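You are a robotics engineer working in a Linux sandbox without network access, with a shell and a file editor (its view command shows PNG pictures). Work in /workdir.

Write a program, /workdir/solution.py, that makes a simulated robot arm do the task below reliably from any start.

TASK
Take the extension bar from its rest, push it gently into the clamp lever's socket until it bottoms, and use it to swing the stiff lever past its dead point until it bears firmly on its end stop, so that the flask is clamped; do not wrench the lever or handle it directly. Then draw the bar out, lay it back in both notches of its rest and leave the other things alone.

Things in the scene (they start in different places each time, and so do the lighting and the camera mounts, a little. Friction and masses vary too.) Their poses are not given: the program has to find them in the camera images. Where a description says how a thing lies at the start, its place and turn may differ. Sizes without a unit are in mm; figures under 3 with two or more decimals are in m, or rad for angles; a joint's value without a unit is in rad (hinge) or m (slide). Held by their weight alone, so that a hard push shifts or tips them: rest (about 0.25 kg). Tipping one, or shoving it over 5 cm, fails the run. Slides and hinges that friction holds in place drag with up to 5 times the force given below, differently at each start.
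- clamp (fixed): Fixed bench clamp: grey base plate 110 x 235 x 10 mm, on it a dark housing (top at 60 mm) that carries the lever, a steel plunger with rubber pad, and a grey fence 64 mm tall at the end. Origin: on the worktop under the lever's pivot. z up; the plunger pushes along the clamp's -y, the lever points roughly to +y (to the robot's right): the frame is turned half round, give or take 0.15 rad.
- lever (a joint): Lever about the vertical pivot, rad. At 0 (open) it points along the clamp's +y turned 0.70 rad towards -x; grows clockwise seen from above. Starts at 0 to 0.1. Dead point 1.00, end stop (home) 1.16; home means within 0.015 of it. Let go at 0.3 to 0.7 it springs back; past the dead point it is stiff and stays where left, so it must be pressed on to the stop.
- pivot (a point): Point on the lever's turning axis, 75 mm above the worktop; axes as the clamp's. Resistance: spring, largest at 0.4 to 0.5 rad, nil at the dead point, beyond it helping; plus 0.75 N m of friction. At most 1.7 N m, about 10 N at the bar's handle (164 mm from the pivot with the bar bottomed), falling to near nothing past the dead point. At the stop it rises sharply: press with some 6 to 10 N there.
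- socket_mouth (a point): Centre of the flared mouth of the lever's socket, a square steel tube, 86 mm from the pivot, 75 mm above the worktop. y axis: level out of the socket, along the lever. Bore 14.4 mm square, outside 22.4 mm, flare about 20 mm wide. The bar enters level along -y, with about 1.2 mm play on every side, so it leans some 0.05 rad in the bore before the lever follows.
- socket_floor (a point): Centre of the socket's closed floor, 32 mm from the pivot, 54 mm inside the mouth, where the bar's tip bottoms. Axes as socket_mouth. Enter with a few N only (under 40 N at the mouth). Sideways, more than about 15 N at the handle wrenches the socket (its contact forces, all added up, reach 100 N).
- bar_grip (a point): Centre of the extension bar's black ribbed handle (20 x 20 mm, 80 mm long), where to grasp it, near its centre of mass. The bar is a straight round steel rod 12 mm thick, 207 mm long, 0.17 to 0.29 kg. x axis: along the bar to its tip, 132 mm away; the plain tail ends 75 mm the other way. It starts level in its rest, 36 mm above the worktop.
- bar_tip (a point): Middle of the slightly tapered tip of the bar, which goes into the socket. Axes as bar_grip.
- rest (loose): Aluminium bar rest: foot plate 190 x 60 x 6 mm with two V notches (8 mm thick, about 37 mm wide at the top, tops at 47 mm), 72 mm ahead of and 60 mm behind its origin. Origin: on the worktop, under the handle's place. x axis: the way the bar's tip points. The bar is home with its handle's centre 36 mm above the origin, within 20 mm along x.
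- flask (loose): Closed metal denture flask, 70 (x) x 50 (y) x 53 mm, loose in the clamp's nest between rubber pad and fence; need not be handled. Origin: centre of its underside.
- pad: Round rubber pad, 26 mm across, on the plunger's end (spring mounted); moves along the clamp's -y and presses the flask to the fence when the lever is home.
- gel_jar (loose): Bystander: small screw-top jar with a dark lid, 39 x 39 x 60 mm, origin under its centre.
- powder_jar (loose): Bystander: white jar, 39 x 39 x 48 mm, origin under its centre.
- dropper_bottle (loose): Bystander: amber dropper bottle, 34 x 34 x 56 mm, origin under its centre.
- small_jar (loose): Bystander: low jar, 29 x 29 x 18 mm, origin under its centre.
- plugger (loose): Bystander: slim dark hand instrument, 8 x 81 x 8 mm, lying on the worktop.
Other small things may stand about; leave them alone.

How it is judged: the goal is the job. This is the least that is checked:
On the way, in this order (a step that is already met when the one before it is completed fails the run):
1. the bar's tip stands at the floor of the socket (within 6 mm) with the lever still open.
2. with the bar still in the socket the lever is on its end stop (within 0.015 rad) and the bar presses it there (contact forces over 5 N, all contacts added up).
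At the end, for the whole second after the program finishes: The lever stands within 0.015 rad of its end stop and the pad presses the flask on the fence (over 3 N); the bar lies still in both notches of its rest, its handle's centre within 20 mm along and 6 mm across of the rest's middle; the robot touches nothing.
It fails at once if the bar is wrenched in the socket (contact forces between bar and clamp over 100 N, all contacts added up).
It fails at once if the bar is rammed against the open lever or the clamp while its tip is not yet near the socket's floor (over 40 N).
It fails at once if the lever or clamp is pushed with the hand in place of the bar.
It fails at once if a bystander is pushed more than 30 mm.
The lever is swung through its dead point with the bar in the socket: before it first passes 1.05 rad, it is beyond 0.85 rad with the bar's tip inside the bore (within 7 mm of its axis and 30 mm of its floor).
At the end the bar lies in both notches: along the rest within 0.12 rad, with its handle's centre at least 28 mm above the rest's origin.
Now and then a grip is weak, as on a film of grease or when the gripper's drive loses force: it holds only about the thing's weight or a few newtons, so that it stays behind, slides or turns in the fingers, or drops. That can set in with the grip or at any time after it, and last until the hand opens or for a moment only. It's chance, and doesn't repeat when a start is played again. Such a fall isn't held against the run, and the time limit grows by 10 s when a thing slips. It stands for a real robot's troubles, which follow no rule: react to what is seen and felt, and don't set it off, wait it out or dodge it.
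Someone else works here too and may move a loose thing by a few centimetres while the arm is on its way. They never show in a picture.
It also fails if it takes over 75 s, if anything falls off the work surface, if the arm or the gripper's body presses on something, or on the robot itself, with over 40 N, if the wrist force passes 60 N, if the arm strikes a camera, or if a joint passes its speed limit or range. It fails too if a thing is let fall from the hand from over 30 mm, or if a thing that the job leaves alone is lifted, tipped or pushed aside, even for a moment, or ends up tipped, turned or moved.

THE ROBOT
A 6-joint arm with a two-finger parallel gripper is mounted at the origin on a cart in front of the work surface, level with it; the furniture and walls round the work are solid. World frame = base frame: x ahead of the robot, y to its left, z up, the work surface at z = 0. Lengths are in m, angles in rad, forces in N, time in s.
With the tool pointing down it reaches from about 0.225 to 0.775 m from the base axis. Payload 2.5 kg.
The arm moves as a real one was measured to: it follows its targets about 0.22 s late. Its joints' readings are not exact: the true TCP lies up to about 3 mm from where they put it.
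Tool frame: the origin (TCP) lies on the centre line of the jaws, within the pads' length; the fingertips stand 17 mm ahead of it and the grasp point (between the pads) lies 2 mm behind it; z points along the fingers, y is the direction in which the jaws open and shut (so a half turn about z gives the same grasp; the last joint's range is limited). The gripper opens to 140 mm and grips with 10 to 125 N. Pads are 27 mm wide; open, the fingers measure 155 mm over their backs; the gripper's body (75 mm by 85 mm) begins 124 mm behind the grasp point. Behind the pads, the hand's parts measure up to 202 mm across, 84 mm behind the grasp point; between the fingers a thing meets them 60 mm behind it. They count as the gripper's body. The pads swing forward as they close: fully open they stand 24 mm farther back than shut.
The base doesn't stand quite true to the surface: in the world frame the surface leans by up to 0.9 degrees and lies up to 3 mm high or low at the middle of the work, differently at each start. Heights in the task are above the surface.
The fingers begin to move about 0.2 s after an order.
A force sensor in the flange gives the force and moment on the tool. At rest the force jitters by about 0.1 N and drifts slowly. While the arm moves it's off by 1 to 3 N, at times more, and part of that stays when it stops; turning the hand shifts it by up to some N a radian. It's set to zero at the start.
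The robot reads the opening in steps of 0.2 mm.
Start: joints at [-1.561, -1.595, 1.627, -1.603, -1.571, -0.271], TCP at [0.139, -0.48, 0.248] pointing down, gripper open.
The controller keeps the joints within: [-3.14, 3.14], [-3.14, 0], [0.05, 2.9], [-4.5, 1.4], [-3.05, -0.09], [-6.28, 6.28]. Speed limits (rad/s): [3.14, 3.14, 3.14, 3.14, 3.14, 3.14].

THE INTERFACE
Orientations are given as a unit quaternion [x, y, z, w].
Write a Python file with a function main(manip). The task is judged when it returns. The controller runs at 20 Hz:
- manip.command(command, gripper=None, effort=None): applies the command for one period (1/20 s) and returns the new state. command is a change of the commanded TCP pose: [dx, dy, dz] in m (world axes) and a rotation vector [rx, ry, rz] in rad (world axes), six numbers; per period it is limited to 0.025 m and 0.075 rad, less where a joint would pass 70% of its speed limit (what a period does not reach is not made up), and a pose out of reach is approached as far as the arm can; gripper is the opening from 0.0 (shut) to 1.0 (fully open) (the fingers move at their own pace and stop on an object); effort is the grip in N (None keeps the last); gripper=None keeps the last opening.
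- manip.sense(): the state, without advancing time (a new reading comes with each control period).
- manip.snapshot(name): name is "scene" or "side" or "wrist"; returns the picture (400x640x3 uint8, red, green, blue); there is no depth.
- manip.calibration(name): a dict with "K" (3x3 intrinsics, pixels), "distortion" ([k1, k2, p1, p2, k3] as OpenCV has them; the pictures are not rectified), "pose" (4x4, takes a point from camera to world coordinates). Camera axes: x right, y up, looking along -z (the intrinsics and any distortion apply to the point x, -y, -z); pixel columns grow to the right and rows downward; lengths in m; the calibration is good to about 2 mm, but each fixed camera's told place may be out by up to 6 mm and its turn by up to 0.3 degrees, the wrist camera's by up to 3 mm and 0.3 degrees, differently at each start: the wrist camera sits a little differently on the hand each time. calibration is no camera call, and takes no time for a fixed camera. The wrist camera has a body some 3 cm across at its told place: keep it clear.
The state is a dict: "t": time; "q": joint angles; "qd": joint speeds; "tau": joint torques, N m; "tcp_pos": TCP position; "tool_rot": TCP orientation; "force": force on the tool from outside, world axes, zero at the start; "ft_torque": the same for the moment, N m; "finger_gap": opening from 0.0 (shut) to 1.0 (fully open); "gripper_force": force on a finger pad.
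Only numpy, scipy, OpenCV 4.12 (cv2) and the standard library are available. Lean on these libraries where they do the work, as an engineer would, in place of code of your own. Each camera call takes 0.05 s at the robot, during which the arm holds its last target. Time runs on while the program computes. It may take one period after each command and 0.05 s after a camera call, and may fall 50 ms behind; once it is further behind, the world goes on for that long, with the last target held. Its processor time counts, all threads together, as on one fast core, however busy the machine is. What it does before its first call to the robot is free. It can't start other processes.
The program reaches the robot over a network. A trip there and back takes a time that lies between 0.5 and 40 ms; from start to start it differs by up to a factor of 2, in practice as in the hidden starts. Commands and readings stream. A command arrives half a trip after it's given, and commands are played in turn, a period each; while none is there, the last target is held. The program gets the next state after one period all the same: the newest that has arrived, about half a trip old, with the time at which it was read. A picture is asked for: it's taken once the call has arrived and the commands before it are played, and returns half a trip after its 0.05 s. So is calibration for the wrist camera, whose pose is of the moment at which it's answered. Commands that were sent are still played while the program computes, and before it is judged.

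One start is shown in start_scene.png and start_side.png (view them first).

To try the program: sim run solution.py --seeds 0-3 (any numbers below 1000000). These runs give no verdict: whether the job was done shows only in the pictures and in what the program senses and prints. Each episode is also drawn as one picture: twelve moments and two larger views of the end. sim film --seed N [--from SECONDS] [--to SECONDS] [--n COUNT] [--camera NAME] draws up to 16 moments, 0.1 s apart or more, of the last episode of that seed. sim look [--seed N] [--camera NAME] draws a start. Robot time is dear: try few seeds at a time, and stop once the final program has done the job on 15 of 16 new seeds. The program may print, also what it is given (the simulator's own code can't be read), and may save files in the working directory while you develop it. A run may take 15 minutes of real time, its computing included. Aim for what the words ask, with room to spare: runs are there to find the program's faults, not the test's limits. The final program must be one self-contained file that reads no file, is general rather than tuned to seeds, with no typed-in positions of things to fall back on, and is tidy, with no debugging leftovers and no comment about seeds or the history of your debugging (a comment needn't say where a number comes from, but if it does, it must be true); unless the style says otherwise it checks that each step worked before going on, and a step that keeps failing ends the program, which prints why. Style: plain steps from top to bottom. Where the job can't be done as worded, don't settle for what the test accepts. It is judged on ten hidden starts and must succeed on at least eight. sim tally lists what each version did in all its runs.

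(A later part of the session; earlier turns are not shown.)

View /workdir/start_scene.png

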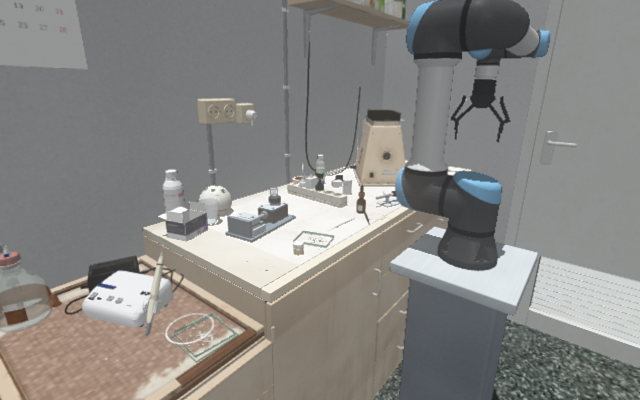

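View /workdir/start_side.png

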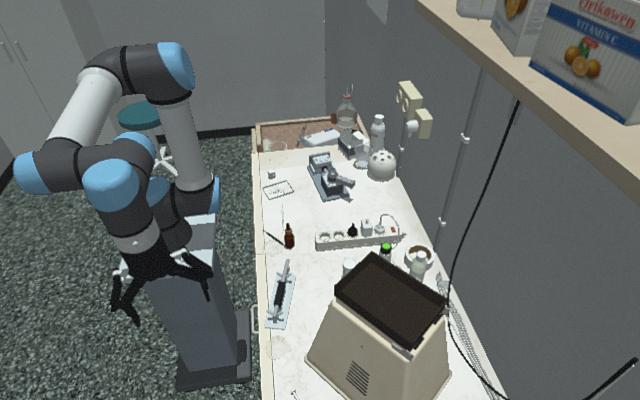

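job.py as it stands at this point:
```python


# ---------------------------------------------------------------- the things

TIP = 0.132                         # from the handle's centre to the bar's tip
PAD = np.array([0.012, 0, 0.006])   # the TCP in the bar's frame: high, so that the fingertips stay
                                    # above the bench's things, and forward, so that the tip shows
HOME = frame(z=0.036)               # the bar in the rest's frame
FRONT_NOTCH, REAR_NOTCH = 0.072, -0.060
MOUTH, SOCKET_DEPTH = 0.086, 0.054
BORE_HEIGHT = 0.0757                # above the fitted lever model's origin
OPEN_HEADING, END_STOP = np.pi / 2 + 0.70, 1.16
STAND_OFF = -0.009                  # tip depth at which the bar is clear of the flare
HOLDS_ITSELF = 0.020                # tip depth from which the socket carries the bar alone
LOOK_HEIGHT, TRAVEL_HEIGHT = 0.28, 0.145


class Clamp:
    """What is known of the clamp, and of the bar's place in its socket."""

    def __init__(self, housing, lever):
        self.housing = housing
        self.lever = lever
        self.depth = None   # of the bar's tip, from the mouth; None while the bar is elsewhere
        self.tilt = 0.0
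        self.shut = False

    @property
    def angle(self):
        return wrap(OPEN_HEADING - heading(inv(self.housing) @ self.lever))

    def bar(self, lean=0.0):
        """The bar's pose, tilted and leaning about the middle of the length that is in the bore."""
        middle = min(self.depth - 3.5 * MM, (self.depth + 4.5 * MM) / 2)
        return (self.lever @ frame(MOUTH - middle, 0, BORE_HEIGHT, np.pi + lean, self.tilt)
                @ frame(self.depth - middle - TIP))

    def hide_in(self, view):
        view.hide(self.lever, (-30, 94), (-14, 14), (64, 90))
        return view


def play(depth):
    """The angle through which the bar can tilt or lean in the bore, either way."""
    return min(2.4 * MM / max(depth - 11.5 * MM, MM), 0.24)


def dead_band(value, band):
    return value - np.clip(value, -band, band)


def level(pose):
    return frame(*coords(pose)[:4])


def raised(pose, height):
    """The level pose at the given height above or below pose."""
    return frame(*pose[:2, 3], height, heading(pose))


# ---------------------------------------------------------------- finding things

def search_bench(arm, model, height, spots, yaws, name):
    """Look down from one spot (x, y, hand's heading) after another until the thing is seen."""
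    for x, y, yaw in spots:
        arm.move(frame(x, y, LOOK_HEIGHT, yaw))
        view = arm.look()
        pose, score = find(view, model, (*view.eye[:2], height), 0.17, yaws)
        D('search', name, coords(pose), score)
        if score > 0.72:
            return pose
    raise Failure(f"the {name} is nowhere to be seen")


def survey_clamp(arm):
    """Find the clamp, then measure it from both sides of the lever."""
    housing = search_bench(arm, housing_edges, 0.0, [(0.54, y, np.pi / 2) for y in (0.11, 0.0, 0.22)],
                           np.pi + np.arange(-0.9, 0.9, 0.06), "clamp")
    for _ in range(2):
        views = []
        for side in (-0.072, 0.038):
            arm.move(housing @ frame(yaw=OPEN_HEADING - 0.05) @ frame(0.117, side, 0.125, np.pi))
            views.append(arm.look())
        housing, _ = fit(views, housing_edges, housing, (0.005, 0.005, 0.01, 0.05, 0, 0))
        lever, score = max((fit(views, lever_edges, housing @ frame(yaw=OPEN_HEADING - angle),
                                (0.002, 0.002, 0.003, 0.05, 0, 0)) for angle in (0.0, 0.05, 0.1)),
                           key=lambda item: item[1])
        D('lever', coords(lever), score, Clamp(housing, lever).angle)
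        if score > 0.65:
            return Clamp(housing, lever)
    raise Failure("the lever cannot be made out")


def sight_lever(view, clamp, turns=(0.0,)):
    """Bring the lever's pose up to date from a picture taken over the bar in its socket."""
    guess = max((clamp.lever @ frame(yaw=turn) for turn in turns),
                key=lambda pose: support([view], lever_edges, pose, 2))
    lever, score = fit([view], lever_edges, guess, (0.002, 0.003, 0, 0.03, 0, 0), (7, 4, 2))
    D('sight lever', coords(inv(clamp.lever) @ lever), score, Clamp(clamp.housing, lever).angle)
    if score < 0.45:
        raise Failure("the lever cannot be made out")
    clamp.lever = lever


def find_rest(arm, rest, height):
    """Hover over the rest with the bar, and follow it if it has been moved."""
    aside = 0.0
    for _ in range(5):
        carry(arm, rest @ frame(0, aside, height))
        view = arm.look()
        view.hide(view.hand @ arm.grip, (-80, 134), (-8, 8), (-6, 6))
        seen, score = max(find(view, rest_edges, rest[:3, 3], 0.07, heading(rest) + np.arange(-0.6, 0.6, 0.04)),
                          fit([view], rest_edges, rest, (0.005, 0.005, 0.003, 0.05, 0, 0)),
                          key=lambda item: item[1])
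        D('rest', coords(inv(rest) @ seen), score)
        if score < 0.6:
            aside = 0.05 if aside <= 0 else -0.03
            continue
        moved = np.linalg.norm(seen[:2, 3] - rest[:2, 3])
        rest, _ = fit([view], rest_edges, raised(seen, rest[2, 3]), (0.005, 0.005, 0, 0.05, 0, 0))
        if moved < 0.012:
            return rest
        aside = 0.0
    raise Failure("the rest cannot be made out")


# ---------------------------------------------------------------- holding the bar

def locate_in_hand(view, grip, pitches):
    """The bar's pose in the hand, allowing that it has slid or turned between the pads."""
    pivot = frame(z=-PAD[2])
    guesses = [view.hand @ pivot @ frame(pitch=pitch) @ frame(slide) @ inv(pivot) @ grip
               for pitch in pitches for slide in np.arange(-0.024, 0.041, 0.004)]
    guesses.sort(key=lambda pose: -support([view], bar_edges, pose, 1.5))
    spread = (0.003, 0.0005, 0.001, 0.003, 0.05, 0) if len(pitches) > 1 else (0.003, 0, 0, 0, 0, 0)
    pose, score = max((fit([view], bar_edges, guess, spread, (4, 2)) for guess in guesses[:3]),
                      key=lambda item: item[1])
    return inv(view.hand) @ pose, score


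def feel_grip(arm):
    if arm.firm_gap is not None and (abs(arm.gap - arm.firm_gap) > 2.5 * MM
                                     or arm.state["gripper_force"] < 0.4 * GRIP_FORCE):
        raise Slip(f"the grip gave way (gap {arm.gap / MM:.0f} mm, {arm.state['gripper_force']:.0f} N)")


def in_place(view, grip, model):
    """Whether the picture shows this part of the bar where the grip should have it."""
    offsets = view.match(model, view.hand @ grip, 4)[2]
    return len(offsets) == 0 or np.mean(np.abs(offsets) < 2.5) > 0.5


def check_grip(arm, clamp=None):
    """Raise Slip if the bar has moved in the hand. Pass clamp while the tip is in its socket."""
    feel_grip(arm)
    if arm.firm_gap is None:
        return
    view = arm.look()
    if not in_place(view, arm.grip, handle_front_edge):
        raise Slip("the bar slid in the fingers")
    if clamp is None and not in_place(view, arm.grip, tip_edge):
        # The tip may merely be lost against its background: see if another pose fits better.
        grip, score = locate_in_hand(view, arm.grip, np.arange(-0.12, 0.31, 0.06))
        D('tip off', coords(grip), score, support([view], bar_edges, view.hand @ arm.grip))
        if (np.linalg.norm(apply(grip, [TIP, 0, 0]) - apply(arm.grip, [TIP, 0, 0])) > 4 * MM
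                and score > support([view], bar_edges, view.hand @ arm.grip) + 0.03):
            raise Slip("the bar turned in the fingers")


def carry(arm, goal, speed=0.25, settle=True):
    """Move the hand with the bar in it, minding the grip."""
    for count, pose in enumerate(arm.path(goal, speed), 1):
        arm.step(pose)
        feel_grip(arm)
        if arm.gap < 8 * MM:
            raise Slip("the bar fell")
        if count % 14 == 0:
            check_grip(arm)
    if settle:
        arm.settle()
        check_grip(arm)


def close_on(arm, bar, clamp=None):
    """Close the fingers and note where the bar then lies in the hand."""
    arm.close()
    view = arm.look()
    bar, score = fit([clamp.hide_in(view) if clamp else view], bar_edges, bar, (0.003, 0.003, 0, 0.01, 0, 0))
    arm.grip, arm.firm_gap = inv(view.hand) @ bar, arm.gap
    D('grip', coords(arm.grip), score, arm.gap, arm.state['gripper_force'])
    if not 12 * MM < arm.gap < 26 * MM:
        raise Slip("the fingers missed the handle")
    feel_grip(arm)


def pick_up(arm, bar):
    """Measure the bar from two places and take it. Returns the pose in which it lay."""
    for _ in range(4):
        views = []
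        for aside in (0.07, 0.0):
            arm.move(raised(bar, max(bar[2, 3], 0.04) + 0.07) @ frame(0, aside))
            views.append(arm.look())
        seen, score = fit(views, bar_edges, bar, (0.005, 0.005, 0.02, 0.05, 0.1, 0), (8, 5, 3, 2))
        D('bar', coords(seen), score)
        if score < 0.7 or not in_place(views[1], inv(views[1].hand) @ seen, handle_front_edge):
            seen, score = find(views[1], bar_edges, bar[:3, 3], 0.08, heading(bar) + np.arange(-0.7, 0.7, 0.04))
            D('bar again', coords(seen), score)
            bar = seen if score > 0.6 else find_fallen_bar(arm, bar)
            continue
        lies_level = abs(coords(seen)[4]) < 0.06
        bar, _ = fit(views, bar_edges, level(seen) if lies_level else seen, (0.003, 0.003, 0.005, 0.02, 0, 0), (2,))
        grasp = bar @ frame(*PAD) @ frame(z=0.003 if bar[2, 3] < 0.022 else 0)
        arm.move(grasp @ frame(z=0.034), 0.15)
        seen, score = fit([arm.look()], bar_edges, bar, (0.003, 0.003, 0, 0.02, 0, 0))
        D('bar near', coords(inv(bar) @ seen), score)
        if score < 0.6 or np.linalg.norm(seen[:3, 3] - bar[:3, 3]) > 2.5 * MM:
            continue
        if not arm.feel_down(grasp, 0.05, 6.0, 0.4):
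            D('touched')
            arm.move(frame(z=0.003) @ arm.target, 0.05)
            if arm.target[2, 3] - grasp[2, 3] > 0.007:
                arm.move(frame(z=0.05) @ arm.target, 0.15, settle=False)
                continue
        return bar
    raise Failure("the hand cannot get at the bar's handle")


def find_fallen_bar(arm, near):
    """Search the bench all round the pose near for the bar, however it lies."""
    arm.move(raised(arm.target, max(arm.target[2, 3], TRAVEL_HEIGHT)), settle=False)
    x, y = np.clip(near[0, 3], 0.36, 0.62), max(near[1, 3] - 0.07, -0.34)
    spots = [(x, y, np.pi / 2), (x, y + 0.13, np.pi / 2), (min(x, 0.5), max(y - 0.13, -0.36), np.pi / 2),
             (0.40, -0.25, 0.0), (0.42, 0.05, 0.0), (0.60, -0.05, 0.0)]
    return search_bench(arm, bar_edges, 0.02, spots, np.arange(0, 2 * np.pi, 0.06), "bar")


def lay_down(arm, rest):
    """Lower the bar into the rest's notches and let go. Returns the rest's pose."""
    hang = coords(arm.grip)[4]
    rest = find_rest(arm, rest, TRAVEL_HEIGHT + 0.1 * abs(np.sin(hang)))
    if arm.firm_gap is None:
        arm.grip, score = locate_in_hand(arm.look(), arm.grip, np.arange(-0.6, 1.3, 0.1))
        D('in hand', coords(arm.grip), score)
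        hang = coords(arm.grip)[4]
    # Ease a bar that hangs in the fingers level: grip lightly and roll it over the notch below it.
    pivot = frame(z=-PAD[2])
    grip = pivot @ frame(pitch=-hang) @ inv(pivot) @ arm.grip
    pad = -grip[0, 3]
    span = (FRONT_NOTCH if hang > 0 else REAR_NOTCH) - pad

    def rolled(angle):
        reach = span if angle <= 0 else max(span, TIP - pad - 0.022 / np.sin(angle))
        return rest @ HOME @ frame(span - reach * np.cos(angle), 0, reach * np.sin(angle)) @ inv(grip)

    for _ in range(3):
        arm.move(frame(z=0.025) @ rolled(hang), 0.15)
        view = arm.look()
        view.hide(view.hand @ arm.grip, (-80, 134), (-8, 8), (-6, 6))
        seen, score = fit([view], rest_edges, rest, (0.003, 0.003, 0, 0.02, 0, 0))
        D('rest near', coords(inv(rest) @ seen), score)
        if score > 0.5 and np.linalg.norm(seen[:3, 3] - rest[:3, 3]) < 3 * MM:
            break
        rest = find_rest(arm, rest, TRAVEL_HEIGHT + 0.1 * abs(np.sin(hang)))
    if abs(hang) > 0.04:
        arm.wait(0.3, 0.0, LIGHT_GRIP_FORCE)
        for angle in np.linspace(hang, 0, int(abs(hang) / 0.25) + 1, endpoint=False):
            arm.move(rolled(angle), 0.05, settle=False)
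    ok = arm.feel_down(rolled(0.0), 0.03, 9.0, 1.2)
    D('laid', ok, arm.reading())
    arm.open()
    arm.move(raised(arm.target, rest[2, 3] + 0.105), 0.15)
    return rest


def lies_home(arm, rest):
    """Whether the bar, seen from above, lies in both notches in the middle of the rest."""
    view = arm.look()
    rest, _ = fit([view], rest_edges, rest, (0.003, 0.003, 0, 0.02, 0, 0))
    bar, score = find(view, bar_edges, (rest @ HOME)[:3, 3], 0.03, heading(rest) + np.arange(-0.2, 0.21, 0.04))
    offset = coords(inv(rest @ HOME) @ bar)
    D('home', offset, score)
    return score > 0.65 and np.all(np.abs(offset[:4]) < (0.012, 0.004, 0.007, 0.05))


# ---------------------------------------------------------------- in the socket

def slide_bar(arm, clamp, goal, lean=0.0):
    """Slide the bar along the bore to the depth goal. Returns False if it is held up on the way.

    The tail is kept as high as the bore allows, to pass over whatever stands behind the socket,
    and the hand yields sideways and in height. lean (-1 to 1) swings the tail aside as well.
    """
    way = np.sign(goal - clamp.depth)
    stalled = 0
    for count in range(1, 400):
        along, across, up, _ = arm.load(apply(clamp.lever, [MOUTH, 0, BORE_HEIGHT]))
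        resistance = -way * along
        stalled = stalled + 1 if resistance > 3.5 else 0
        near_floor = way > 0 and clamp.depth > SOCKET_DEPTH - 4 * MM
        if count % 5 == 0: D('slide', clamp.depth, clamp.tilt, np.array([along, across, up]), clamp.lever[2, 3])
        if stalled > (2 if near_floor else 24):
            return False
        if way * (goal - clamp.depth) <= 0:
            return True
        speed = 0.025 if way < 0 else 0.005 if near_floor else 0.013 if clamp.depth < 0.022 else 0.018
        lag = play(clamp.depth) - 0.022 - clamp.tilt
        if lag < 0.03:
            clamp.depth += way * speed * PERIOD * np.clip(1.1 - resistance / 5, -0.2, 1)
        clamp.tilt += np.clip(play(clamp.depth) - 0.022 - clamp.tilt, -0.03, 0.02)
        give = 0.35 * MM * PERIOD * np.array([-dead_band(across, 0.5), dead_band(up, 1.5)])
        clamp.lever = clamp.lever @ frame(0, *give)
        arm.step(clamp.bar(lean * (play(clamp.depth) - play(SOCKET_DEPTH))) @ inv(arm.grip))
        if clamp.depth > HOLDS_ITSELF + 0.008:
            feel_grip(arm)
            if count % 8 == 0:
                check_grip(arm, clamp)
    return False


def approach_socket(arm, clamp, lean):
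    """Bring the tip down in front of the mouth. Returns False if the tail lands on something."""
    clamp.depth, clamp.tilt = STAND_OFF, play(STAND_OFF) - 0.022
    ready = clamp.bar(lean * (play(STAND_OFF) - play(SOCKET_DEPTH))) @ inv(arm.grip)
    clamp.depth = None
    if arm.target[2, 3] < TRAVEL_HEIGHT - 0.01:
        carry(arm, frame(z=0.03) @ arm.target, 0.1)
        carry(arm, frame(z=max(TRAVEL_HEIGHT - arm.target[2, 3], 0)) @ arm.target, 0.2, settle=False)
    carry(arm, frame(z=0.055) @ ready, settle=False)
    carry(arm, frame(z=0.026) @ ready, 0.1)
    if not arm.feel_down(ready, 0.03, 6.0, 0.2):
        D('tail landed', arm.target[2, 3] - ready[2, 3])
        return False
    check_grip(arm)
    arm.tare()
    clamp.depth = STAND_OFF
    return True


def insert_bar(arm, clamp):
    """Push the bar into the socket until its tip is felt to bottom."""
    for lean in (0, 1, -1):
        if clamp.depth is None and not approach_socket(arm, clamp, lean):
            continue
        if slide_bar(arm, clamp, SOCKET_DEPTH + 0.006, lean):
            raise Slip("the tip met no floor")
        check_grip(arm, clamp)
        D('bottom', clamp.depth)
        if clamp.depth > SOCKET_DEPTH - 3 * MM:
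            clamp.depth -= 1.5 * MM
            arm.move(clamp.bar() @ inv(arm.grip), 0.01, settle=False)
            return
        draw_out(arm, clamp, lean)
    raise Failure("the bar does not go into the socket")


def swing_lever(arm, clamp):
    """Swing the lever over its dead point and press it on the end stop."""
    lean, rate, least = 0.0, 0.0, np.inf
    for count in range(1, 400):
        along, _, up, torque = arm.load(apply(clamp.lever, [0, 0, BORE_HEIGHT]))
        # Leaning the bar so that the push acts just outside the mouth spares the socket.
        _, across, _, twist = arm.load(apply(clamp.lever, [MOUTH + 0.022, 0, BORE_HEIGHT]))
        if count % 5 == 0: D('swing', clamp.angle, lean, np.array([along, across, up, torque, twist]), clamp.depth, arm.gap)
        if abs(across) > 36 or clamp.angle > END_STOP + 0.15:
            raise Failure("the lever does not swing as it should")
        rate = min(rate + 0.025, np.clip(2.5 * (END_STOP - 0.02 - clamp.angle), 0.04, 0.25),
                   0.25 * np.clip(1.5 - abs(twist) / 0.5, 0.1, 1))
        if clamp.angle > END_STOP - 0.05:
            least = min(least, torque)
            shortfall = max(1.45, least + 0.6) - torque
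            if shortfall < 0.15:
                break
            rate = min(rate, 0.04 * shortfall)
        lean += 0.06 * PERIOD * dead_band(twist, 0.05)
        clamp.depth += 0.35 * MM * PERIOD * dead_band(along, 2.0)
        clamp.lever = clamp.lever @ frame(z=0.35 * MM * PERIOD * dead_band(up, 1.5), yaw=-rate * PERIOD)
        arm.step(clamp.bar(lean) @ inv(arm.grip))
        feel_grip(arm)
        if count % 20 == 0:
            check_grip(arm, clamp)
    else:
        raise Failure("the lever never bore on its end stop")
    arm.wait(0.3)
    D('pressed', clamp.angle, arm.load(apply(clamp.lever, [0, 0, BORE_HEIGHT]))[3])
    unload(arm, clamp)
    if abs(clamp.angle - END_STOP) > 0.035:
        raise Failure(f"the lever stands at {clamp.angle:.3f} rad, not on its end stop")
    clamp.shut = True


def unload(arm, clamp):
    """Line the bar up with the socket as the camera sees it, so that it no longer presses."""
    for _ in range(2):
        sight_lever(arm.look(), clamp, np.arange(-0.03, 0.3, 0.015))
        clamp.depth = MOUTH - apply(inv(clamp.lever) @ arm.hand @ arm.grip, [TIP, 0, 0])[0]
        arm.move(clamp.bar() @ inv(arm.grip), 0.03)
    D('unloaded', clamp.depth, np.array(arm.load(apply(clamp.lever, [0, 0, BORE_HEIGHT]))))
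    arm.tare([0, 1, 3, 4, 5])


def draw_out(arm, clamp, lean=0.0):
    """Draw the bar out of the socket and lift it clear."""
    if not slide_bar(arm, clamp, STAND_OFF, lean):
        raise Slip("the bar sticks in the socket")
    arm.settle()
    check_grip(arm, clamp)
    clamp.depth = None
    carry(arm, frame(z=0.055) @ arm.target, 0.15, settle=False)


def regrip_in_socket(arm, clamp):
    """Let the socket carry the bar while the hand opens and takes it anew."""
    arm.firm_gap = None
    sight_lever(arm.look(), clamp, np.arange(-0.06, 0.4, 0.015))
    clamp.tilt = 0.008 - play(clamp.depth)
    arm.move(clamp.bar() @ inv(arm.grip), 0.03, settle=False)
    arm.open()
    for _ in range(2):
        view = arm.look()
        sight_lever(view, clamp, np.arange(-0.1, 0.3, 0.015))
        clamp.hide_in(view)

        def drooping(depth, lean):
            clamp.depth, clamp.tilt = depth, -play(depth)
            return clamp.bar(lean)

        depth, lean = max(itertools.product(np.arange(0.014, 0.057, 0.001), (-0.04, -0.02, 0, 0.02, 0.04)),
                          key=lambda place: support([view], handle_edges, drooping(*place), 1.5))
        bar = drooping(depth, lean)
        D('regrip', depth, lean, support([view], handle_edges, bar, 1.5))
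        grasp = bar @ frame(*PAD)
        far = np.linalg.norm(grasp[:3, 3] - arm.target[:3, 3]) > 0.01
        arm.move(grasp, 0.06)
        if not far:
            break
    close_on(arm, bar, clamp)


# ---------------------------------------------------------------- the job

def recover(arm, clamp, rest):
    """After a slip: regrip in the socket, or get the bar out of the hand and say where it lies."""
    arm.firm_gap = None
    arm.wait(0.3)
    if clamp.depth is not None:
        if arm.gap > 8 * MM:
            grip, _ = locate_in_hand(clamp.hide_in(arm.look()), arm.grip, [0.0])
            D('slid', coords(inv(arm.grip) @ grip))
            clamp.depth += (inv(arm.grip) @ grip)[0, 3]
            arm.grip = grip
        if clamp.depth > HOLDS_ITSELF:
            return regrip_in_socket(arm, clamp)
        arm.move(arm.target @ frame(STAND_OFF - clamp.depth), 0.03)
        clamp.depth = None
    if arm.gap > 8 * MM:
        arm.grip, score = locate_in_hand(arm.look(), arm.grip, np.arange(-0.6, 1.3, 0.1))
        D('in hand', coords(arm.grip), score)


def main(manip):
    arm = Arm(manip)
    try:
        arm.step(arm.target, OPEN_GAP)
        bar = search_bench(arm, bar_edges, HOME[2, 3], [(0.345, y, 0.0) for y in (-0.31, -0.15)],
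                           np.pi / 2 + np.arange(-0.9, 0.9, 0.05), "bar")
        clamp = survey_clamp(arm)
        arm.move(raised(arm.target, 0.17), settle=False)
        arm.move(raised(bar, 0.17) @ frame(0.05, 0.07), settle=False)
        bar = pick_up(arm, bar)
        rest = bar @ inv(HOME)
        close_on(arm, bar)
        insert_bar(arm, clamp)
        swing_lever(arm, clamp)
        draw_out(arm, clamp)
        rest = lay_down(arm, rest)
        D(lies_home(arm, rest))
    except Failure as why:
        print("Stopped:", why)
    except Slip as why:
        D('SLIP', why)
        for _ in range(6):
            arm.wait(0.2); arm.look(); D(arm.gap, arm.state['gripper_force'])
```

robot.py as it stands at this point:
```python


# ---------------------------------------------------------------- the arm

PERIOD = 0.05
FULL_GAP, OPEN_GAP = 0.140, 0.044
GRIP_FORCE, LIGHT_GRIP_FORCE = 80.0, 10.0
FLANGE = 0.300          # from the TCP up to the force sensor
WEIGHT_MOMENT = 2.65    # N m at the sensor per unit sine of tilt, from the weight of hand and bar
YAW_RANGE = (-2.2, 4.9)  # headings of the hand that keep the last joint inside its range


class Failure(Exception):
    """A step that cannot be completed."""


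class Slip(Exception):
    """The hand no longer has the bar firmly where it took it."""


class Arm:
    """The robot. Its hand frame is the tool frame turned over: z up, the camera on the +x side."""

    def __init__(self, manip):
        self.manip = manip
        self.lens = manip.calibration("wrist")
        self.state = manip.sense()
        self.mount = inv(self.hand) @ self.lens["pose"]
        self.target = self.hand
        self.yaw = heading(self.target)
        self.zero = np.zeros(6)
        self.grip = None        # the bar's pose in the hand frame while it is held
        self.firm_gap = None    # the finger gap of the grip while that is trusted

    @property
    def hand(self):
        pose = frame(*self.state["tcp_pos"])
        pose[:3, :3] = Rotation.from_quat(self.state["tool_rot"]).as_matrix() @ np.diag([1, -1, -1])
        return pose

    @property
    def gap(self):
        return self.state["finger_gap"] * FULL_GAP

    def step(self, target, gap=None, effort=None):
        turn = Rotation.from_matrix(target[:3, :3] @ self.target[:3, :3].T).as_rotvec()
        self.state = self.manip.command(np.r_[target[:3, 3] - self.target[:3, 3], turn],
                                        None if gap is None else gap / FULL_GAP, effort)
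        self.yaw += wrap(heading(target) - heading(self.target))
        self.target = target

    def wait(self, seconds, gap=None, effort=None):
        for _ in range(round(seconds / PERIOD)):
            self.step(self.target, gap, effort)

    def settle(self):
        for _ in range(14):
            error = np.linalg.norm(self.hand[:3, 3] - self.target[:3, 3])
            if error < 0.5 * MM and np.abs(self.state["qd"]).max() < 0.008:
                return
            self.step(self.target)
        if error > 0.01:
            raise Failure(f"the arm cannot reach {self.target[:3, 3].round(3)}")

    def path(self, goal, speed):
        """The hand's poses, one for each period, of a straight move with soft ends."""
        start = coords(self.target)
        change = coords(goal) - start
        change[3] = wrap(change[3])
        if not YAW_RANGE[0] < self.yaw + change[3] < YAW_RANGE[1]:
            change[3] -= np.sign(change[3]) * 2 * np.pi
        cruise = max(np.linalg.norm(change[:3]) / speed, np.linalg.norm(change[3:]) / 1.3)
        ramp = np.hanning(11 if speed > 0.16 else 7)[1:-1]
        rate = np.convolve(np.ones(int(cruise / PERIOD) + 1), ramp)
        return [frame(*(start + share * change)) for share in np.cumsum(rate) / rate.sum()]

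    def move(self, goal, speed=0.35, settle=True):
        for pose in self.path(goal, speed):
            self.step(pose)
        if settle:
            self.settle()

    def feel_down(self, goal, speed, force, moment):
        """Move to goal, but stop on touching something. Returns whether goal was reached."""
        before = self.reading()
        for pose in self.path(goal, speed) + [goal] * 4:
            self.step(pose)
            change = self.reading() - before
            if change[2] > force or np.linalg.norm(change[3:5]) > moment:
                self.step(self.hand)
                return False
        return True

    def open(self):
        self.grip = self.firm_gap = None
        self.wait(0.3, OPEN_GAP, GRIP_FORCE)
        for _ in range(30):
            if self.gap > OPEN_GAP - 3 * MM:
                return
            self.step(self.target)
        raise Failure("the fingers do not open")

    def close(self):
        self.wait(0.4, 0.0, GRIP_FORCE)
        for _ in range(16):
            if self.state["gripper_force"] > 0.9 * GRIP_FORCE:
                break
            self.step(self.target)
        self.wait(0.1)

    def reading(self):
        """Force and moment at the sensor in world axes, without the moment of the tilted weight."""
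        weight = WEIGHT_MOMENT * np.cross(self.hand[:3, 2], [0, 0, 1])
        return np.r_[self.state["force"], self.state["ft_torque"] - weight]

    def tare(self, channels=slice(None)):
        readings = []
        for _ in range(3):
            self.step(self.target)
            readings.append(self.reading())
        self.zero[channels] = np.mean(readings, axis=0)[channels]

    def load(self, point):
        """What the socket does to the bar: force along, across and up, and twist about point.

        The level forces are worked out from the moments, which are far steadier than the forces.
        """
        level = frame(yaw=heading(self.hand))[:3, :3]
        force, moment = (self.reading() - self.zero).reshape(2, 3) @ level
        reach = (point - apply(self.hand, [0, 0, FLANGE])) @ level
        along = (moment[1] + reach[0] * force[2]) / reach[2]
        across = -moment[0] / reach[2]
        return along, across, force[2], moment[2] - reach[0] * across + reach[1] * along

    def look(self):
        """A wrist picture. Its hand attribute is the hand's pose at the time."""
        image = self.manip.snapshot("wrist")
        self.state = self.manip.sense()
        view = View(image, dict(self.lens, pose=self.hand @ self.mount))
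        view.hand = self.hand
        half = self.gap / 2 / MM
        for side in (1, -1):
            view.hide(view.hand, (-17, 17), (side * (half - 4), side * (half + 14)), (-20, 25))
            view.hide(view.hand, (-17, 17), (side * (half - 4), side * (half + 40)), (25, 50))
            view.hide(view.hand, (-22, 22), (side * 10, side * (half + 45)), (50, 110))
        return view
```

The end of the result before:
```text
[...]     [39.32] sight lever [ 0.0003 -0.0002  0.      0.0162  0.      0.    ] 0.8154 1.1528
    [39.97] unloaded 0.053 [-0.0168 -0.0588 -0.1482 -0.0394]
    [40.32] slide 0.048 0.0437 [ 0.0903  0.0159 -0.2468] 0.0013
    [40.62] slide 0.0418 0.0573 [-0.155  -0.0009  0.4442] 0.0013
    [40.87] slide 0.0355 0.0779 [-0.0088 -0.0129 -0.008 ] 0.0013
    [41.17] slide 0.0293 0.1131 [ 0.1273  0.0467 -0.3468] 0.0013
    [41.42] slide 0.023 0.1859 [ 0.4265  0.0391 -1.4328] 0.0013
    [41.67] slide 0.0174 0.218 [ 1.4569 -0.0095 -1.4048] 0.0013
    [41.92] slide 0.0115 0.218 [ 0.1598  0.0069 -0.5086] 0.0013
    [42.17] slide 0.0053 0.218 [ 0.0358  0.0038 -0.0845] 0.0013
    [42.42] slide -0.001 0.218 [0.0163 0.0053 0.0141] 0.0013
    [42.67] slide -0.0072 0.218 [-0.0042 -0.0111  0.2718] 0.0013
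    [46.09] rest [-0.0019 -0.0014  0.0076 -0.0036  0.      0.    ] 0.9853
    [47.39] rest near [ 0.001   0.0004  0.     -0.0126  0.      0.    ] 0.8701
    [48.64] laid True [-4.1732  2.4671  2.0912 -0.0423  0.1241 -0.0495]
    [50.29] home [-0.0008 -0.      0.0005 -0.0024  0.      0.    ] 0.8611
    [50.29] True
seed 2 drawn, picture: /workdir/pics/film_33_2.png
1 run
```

```bash
cd /workdir; python3 - <<'E'
s=open('job.py').read()
s=s[:s.index('# ---------------------------------------------------------------- the job')]
s+='''# ---------------------------------------------------------------- the job

def recover(arm, clamp, rest, bar):
    """After a slip, take the bar anew in the socket, or else get it out of the hand.

    bar is where it was last picked up. Returns the rest's pose and where the bar lies now.
    """
    arm.wait(0.25)
    if clamp.depth is not None:
        if arm.gap > EMPTY_GAP:
            grip, _ = locate_in_hand(clamp.hide_in(arm.look()), arm.grip, [0.0])
            D('slid', coords(inv(arm.grip) @ grip))
            clamp.depth += (inv(arm.grip) @ grip)[0, 3]
            arm.grip = grip
        if clamp.depth > HOLDS_ITSELF:
            regrip_in_socket(arm, clamp)
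            return rest, bar
        arm.move(arm.target @ frame(STAND_OFF - clamp.depth), 0.03)
        clamp.depth = None
    if np.linalg.norm(arm.target[:3, 3] - arm.taken_at[:3, 3]) < 0.06:
        if arm.gap > EMPTY_GAP:
            arm.feel_down(arm.taken_at, 0.04, 8.0, 1.0)
        arm.open()
        arm.move(raised(arm.target, bar[2, 3] + 0.075), 0.15, settle=False)
        return rest, bar
    if arm.gap > EMPTY_GAP:
        arm.grip, score = locate_in_hand(arm.look(), arm.grip, ANY_HANG)
        D('in hand', coords(arm.grip), score)
        rest = lay_down(arm, rest)
        return rest, rest @ HOME
    near = arm.hand
    arm.open()
    return rest, find_fallen_bar(arm, near)


def clamp_flask(arm):
    arm.step(arm.target, OPEN_GAP)
    bar = search_bench(arm, bar_edges, HOME[2, 3], [(0.345, y, 0.0) for y in (-0.31, -0.15)],
                       np.pi / 2 + np.arange(-0.9, 0.9, 0.05), "bar")
    clamp = survey_clamp(arm)
    arm.move(raised(arm.target, 0.17), settle=False)
    arm.move(raised(bar, 0.17) @ frame(0.05, 0.07), settle=False)
    rest = None
    # After a slip the loop takes up the job where it was broken off.
    for _ in range(8):
        try:
            if arm.grip is not None and arm.firm_gap is None:
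                rest, bar = recover(arm, clamp, rest, bar)
                if clamp.shut and arm.grip is None and lies_home(arm, rest):
                    return
            if arm.grip is None:
                bar = reach_for_bar(arm, bar)
                if rest is None:
                    rest = level(bar) @ inv(HOME)
                close_on(arm, bar)
            if not clamp.shut:
                insert_bar(arm, clamp)
                swing_lever(arm, clamp)
            if clamp.depth is not None:
                draw_out(arm, clamp)
            rest = lay_down(arm, rest)
            if lies_home(arm, rest):
                return
            print("The bar does not lie right in its rest: taking it up again.")
            bar = rest @ HOME
        except Slip as why:
            print(f"Slip at {arm.state['t']:.1f} s: {why}.")
            arm.firm_gap = None
    raise Failure("the bar keeps slipping or will not lie in its rest")


def main(manip):
    try:
        clamp_flask(Arm(manip))
        print("Done: the lever is on its end stop and the bar is back in its rest.")
    except Failure as why:
        print(f"Stopped: {why}.")
'''
s=s.replace('''def pick_up(arm, bar):
    """Measure the bar from two places and take it. Returns the pose in which it lay."""''','''def reach_for_bar(arm, bar):
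    """Measure the bar from two places and bring the open fingers round its handle. Returns its pose."""''')
s=s.replace("arm.grip, arm.firm_gap = inv(view.hand) @ bar, arm.gap","arm.grip, arm.firm_gap, arm.taken_at = inv(view.hand) @ bar, arm.gap, arm.target")
s=s.replace("arm.gap < 8 * MM","arm.gap < EMPTY_GAP").replace("np.arange(-0.6, 1.3, 0.1)","ANY_HANG")
s=s.replace("LOOK_HEIGHT, TRAVEL_HEIGHT = 0.28, 0.145","LOOK_HEIGHT, TRAVEL_HEIGHT = 0.28, 0.145\nEMPTY_GAP = 0.008\nANY_HANG = np.arange(-0.6, 1.6, 0.1)    # pitches at which a slipped bar may hang in the fingers")
s=s.replace('''    if arm.target[2, 3] < TRAVEL_HEIGHT - 0.01:
        carry(arm, frame(z=0.03) @ arm.target, 0.1)
        carry(arm, frame(z=max(TRAVEL_HEIGHT - arm.target[2, 3], 0)) @ arm.target, 0.2, settle=False)
''','''    lift(arm, TRAVEL_HEIGHT)
''')
s=s.replace('''def close_on(''','''def lift(arm, height):
    """Carry the bar straight up to height, after a first short rise to see that it comes along."""
    if np.linalg.norm(arm.target[:3, 3] - arm.taken_at[:3, 3]) < 0.01:
        carry(arm, frame(z=0.02) @ arm.target, 0.1)
    if arm.target[2, 3] < height - 0.01:
        carry(arm, frame(z=height - arm.target[2, 3]) @ arm.target, 0.2, settle=False)


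def close_on(''')
s=s.replace('''    aside = 0.0
    for _ in range(5):''','''    aside = 0.0
    lift(arm, height)
    for _ in range(5):''')
s=s.replace('''< 3 * MM:
            break
        rest = find''','''< 3 * MM:
            rest = seen
            break
        rest = find''')
s=s.replace("np.clip(2.5 * (END_STOP - 0.02 - clamp.angle), 0.04, 0.25)","np.clip(2.5 * (END_STOP - angle), 0.04, 0.25)").replace("if clamp.angle > END_STOP - 0.05:","if angle > END_STOP - 0.05:").replace("clamp.angle > END_STOP + 0.15","angle > END_STOP + 0.12")
s=s.replace("        if count % 5 == 0: D('swing'","        angle = clamp.angle - 0.055     # the lever trails the hand by the play and some spring\n        if count % 20 == 0: D('swing'").replace("if count % 5 == 0: D('slide'","if count % 20 == 0: D('slide'")
s=s.replace("MM), 0.24)","MM), 0.23)").replace("dead_band(up, 1.5)])","dead_band(up, 1.0)])")
s=s.replace("0, BORE_HEIGHT, np.pi + lean, self.tilt)","0, BORE_HEIGHT - 2 * MM * self.tilt, np.pi + lean, self.tilt)")
open('job.py','w').write(s)
s=open('robot.py').read()
s=s.replace("while that is trusted\n","while that is trusted\n        self.taken_at = None    # where the hand last closed on the bar\n")
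open('robot.py','w').write(s)
E
cat head.py vision.py robot.py job.py rec.py > x4.py; sim run x4.py --seeds 14-21 > d/log1.txt; grep -vE "slide|swing|search|drawn" d/log1.txt
```

```text
seed 14: ran (47.75 s, 0.81 s of it while the program computed)
  peaks (forces smoothed over 0.04 s; joint_speed as a share of its limit): {'wrist_N': 17.09, 'joint_speed': 0.48}
  printed:
    TAG 9588
    [7.67] lever [ 0.5334  0.0998  0.0015 -1.1741  0.      0.    ] 0.9431 0.0369
    [12.07] bar [ 0.4082 -0.2837  0.0389  1.6659  0.017  -0.    ] 0.9749
    [13.07] bar near [-0.0001  0.0001  0.     -0.0029  0.      0.    ] 0.9808
    [14.73] grip [-0.0124 -0.0006 -0.0064 -0.0025 -0.0006  0.0002] 0.9577 0.0161 80.0047
    [26.26] bottom 0.0553
    [34.52] pressed 1.2349 1.4258
    [34.58] sight lever [ 0.0019 -0.0031  0.      0.0991  0.      0.    ] 0.8806 1.1358
    [35.73] sight lever [0.0003 0.0005 0.     0.0001 0.     0.    ] 0.7846 1.1357
    [35.98] unloaded 0.0541 [ 0.646  -0.3602  0.6065  0.0125]
    [42.18] rest [-0.0036 -0.0006  0.0061 -0.0026  0.      0.    ] 0.9853
    [43.48] rest near [-0.0002 -0.0003  0.     -0.0046  0.      0.    ] 0.8243
    [44.73] laid True [ 0.1196  2.4373  1.1647  0.1984  0.2545 -0.0575]
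    [46.38] home [ 0.0003 -0.0001 -0.0003 -0.0004  0.      0.    ] 0.9908
    Done: the lever is on its end stop and the bar is back in its rest.
seed 15: ran (52.9 s, 0.79 s of it while the program computed)
  peaks (forces smoothed over 0.04 s; joint_speed as a share of its limit): {'wrist_N': 17.09, 'joint_speed': 0.37}
  printed:
    TAG 13380
    [7.62] lever [ 0.5732  0.1196  0.0022 -1.0959  0.      0.    ] 0.9593 0.0413
    [12.17] bar [ 0.4198 -0.3441  0.0319  1.6101 -0.0153  0.    ] 0.9703
    [13.18] bar near [ 0.0002  0.0001  0.     -0.0016  0.      0.    ] 0.9712
    [14.82] grip [-0.012   0.0029 -0.0064 -0.0014 -0.0007  0.0004] 0.8904 0.016 79.7521
    [20.84] tail landed 0.0034
    [30.56] bottom 0.0555
    [39.38] pressed 1.2533 1.4318
    [39.43] sight lever [-0.0031 -0.0025  0.      0.0747  0.      0.    ] 0.9846 1.1786
    [40.48] sight lever [ 0.0002 -0.0002  0.      0.0073  0.      0.    ] 1.0 1.1713
    [41.03] unloaded 0.0529 [ 0.5945 -0.2252 -1.0208 -0.0407]
    [47.32] rest [ 0.0013  0.0025  0.0074 -0.0008  0.      0.    ] 0.7465
    [48.62] rest near [ 0.0005 -0.0002  0.      0.0017  0.      0.    ] 0.6216
    [49.87] laid True [-4.8208 -3.9631  3.7238  0.3496  0.3538  0.1339]
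    [51.53] home [ 0.0003  0.0011  0.0018 -0.0092  0.      0.    ] 0.9182
    Done: the lever is on its end stop and the bar is back in its rest.
seed 16: ran (50.48 s, 1.09 s of it while the program computed)
  peaks (forces smoothed over 0.04 s; joint_speed as a share of its limit): {'wrist_N': 16.15, 'joint_speed': 0.37}
  printed:
    TAG 19393
    [7.58] lever [ 0.5813  0.1865  0.0046 -0.9863  0.      0.    ] 0.9633 0.0017
    [12.39] bar [ 0.3994 -0.36    0.045   1.3754  0.038   0.    ] 0.7817
    [13.39] bar near [-0.0001  0.0002  0.     -0.0052  0.      0.    ] 0.8286
    [15.04] grip [-0.0121  0.0004 -0.0064 -0.0037 -0.0004  0.0006] 0.8169 0.016 79.7442
    [20.44] tip off [-0.0121  0.0004 -0.0075 -0.0043 -0.008   0.0006] 0.9155 0.9014
    [21.93] tip off [-0.0121  0.0004 -0.0074 -0.0049 -0.0111  0.0006] 0.9014 0.8732
    [27.80] bottom 0.0555
    [36.47] pressed 1.2486 1.4688
    [36.52] sight lever [ 0.0004 -0.0024  0.      0.0705  0.      0.    ] 0.8923 1.1781
    [37.52] sight lever [-0.0001 -0.0003  0.      0.0152  0.      0.    ] 0.9538 1.1629
    [38.17] unloaded 0.0528 [ 0.2007 -0.3287  0.5984 -0.0694]
    [44.92] rest [-0.0029 -0.0002  0.0059 -0.0003  0.      0.    ] 0.971
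    [46.22] rest near [-0.0002 -0.0002  0.      0.0018  0.      0.    ] 0.9589
    [47.47] laid True [1.0013 9.3302 1.3222 0.4307 0.1625 0.1328]
    [49.09] home [-0.      0.0004 -0.0012 -0.0028  0.      0.    ] 0.8636
    Done: the lever is on its end stop and the bar is back in its rest.
seed 17: ran (29.43 s, 0.47 s of it while the program computed)
  peaks (forces smoothed over 0.04 s; joint_speed as a share of its limit): {'wrist_N': 60.84, 'joint_speed': 0.47}
  printed:
    TAG 90265
    [7.73] lever [ 0.5903  0.1013  0.006  -0.7872  0.      0.    ] 0.9592 0.0583
    [12.24] bar [ 0.4659 -0.3442  0.0357  1.3245 -0.026   0.    ] 0.9187
    [13.29] bar near [ 0.0001  0.0001  0.     -0.0002  0.      0.    ] 0.8077
    [14.95] grip [-0.0121  0.0003 -0.0063 -0.0024 -0.0004  0.0006] 0.7465 0.0158 79.7761
    [26.95] bottom 0.0554
seed 18: ran (49.57 s, 0.8 s of it while the program computed)
  peaks (forces smoothed over 0.04 s; joint_speed as a share of its limit): {'wrist_N': 16.95, 'joint_speed': 0.38}
  printed:
    TAG 76076
    [7.62] lever [ 0.6025  0.2367  0.0077 -0.8536  0.      0.    ] 0.9469 0.0403
    [12.48] bar [ 0.4738 -0.323   0.0394  1.8196 -0.0022  0.    ] 0.8889
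    [13.49] bar near [ 0.      0.0002  0.     -0.0024  0.      0.    ] 0.9712
    [15.14] grip [-0.012  -0.0005 -0.0064 -0.0038 -0.0007  0.0001] 0.9714 0.016 79.8958
    [27.50] bottom 0.0556
    [35.83] pressed 1.2387 1.4137
    [35.88] sight lever [ 0.0014 -0.0026  0.      0.078   0.      0.    ] 0.9385 1.1607
    [36.94] sight lever [ 0.0008  0.0006  0.     -0.0004  0.      0.    ] 1.0 1.161
    [37.24] unloaded 0.054 [ 0.4313  0.1855  0.227  -0.0578]
    [43.98] rest [-0.0007 -0.0011  0.0054 -0.0034  0.      0.    ] 0.7429
    [45.28] rest near [ 0.0001 -0.0002  0.      0.0107  0.      0.    ] 0.6081
    [46.53] laid True [ 4.4321 -2.2532  3.5916  0.1468  0.5441  0.2016]
    [48.19] home [0.0002 0.0004 0.0002 0.0042 0.     0.    ] 0.9725
    Done: the lever is on its end stop and the bar is back in its rest.
seed 19: ran (47.77 s, 0.68 s of it while the program computed)
  peaks (forces smoothed over 0.04 s; joint_speed as a share of its limit): {'wrist_N': 17.49, 'joint_speed': 0.46}
  printed:
    TAG 82956
    [7.67] lever [ 0.5523  0.1251  0.0032 -0.821   0.      0.    ] 0.9429 0.0272
    [12.18] bar [ 0.4954 -0.3182  0.0339  1.5185 -0.0245  0.    ] 0.9268
    [13.18] bar near [-0.     -0.0001  0.      0.0007  0.      0.    ] 0.9327
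    [14.84] grip [-0.0123  0.0015 -0.0063 -0.004  -0.0004  0.0004] 0.8889 0.0161 79.8354
    [26.47] bottom 0.055
    [34.73] pressed 1.2348 1.4263
    [34.78] sight lever [ 0.0002 -0.0033  0.      0.1023  0.      0.    ] 0.8806 1.1325
    [35.89] sight lever [ 0.0002  0.0006  0.     -0.0052  0.      0.    ] 0.8154 1.1377
    [36.19] unloaded 0.054 [ 0.2799 -0.0185 -0.5262  0.017 ]
    [42.26] rest [-0.0024  0.0008 -0.0068  0.0202  0.      0.    ] 0.8571
    [43.56] rest near [-0.      0.0002  0.     -0.0095  0.      0.    ] 0.6974
    [44.81] laid True [-1.8684 -0.9279  0.4073  0.1204  0.1646 -0.0445]
    [46.47] home [-0.0002  0.0006 -0.0018  0.0075  0.      0.    ] 0.991
    Done: the lever is on its end stop and the bar is back in its rest.
seed 20: ran (36.1 s, 0.44 s of it while the program computed)
  peaks (forces smoothed over 0.04 s; joint_speed as a share of its limit): {'wrist_N': 8.16, 'joint_speed': 0.32}
  printed:
    TAG 92893
    [7.61] lever [ 0.5996  0.1215  0.0029 -1.153   0.      0.    ] 0.9472 0.0548
    [12.21] bar [ 0.3925 -0.3259  0.0419  1.4601  0.0757  0.    ] 0.835
    [13.32] bar near [-0.0006  0.     -0.      0.0035  0.      0.    ] 0.7788
    [14.97] grip [-0.0129 -0.0003 -0.0063  0.0054 -0.0005  0.0004] 0.7 0.0161 79.8562
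    [20.28] tail landed 0.0226
    [25.99] bottom 0.0027
    [33.15] bottom 0.0053
    Stopped: the bar does not go into the socket.
seed 21: ran (39.2 s, 0.57 s of it while the program computed)
  peaks (forces smoothed over 0.04 s; joint_speed as a share of its limit): {'wrist_N': 53.79, 'joint_speed': 0.33}
  printed:
    TAG 14661
    [7.73] lever [ 0.5972  0.108   0.0019 -1.1378  0.      0.    ] 0.9551 0.0746
    [12.24] bar [ 0.4447 -0.2775  0.0415  1.875   0.0017  0.    ] 0.9803
    [13.29] bar near [-0.0001  0.0002  0.     -0.0022  0.      0.    ] 0.9712
    [14.94] grip [-0.0125 -0.0003 -0.0062 -0.0014 -0.0004  0.0001] 0.9714 0.0161 80.176
    Slip at 15.0 s: the grip gave way (gap 19 mm, 14 N).
    [19.00] bar [ 0.4453 -0.2774  0.0414  1.8754  0.0002  0.    ] 0.9754
    [20.05] bar near [-0.0002  0.0002  0.     -0.0017  0.      0.    ] 0.9615
    [21.71] grip [-0.0125 -0.0003 -0.0064 -0.0015 -0.0006  0.0001] 0.9714 0.0163 79.7724
    [27.12] tail landed 0.0119
    [36.80] bottom 0.0552
8 run
```

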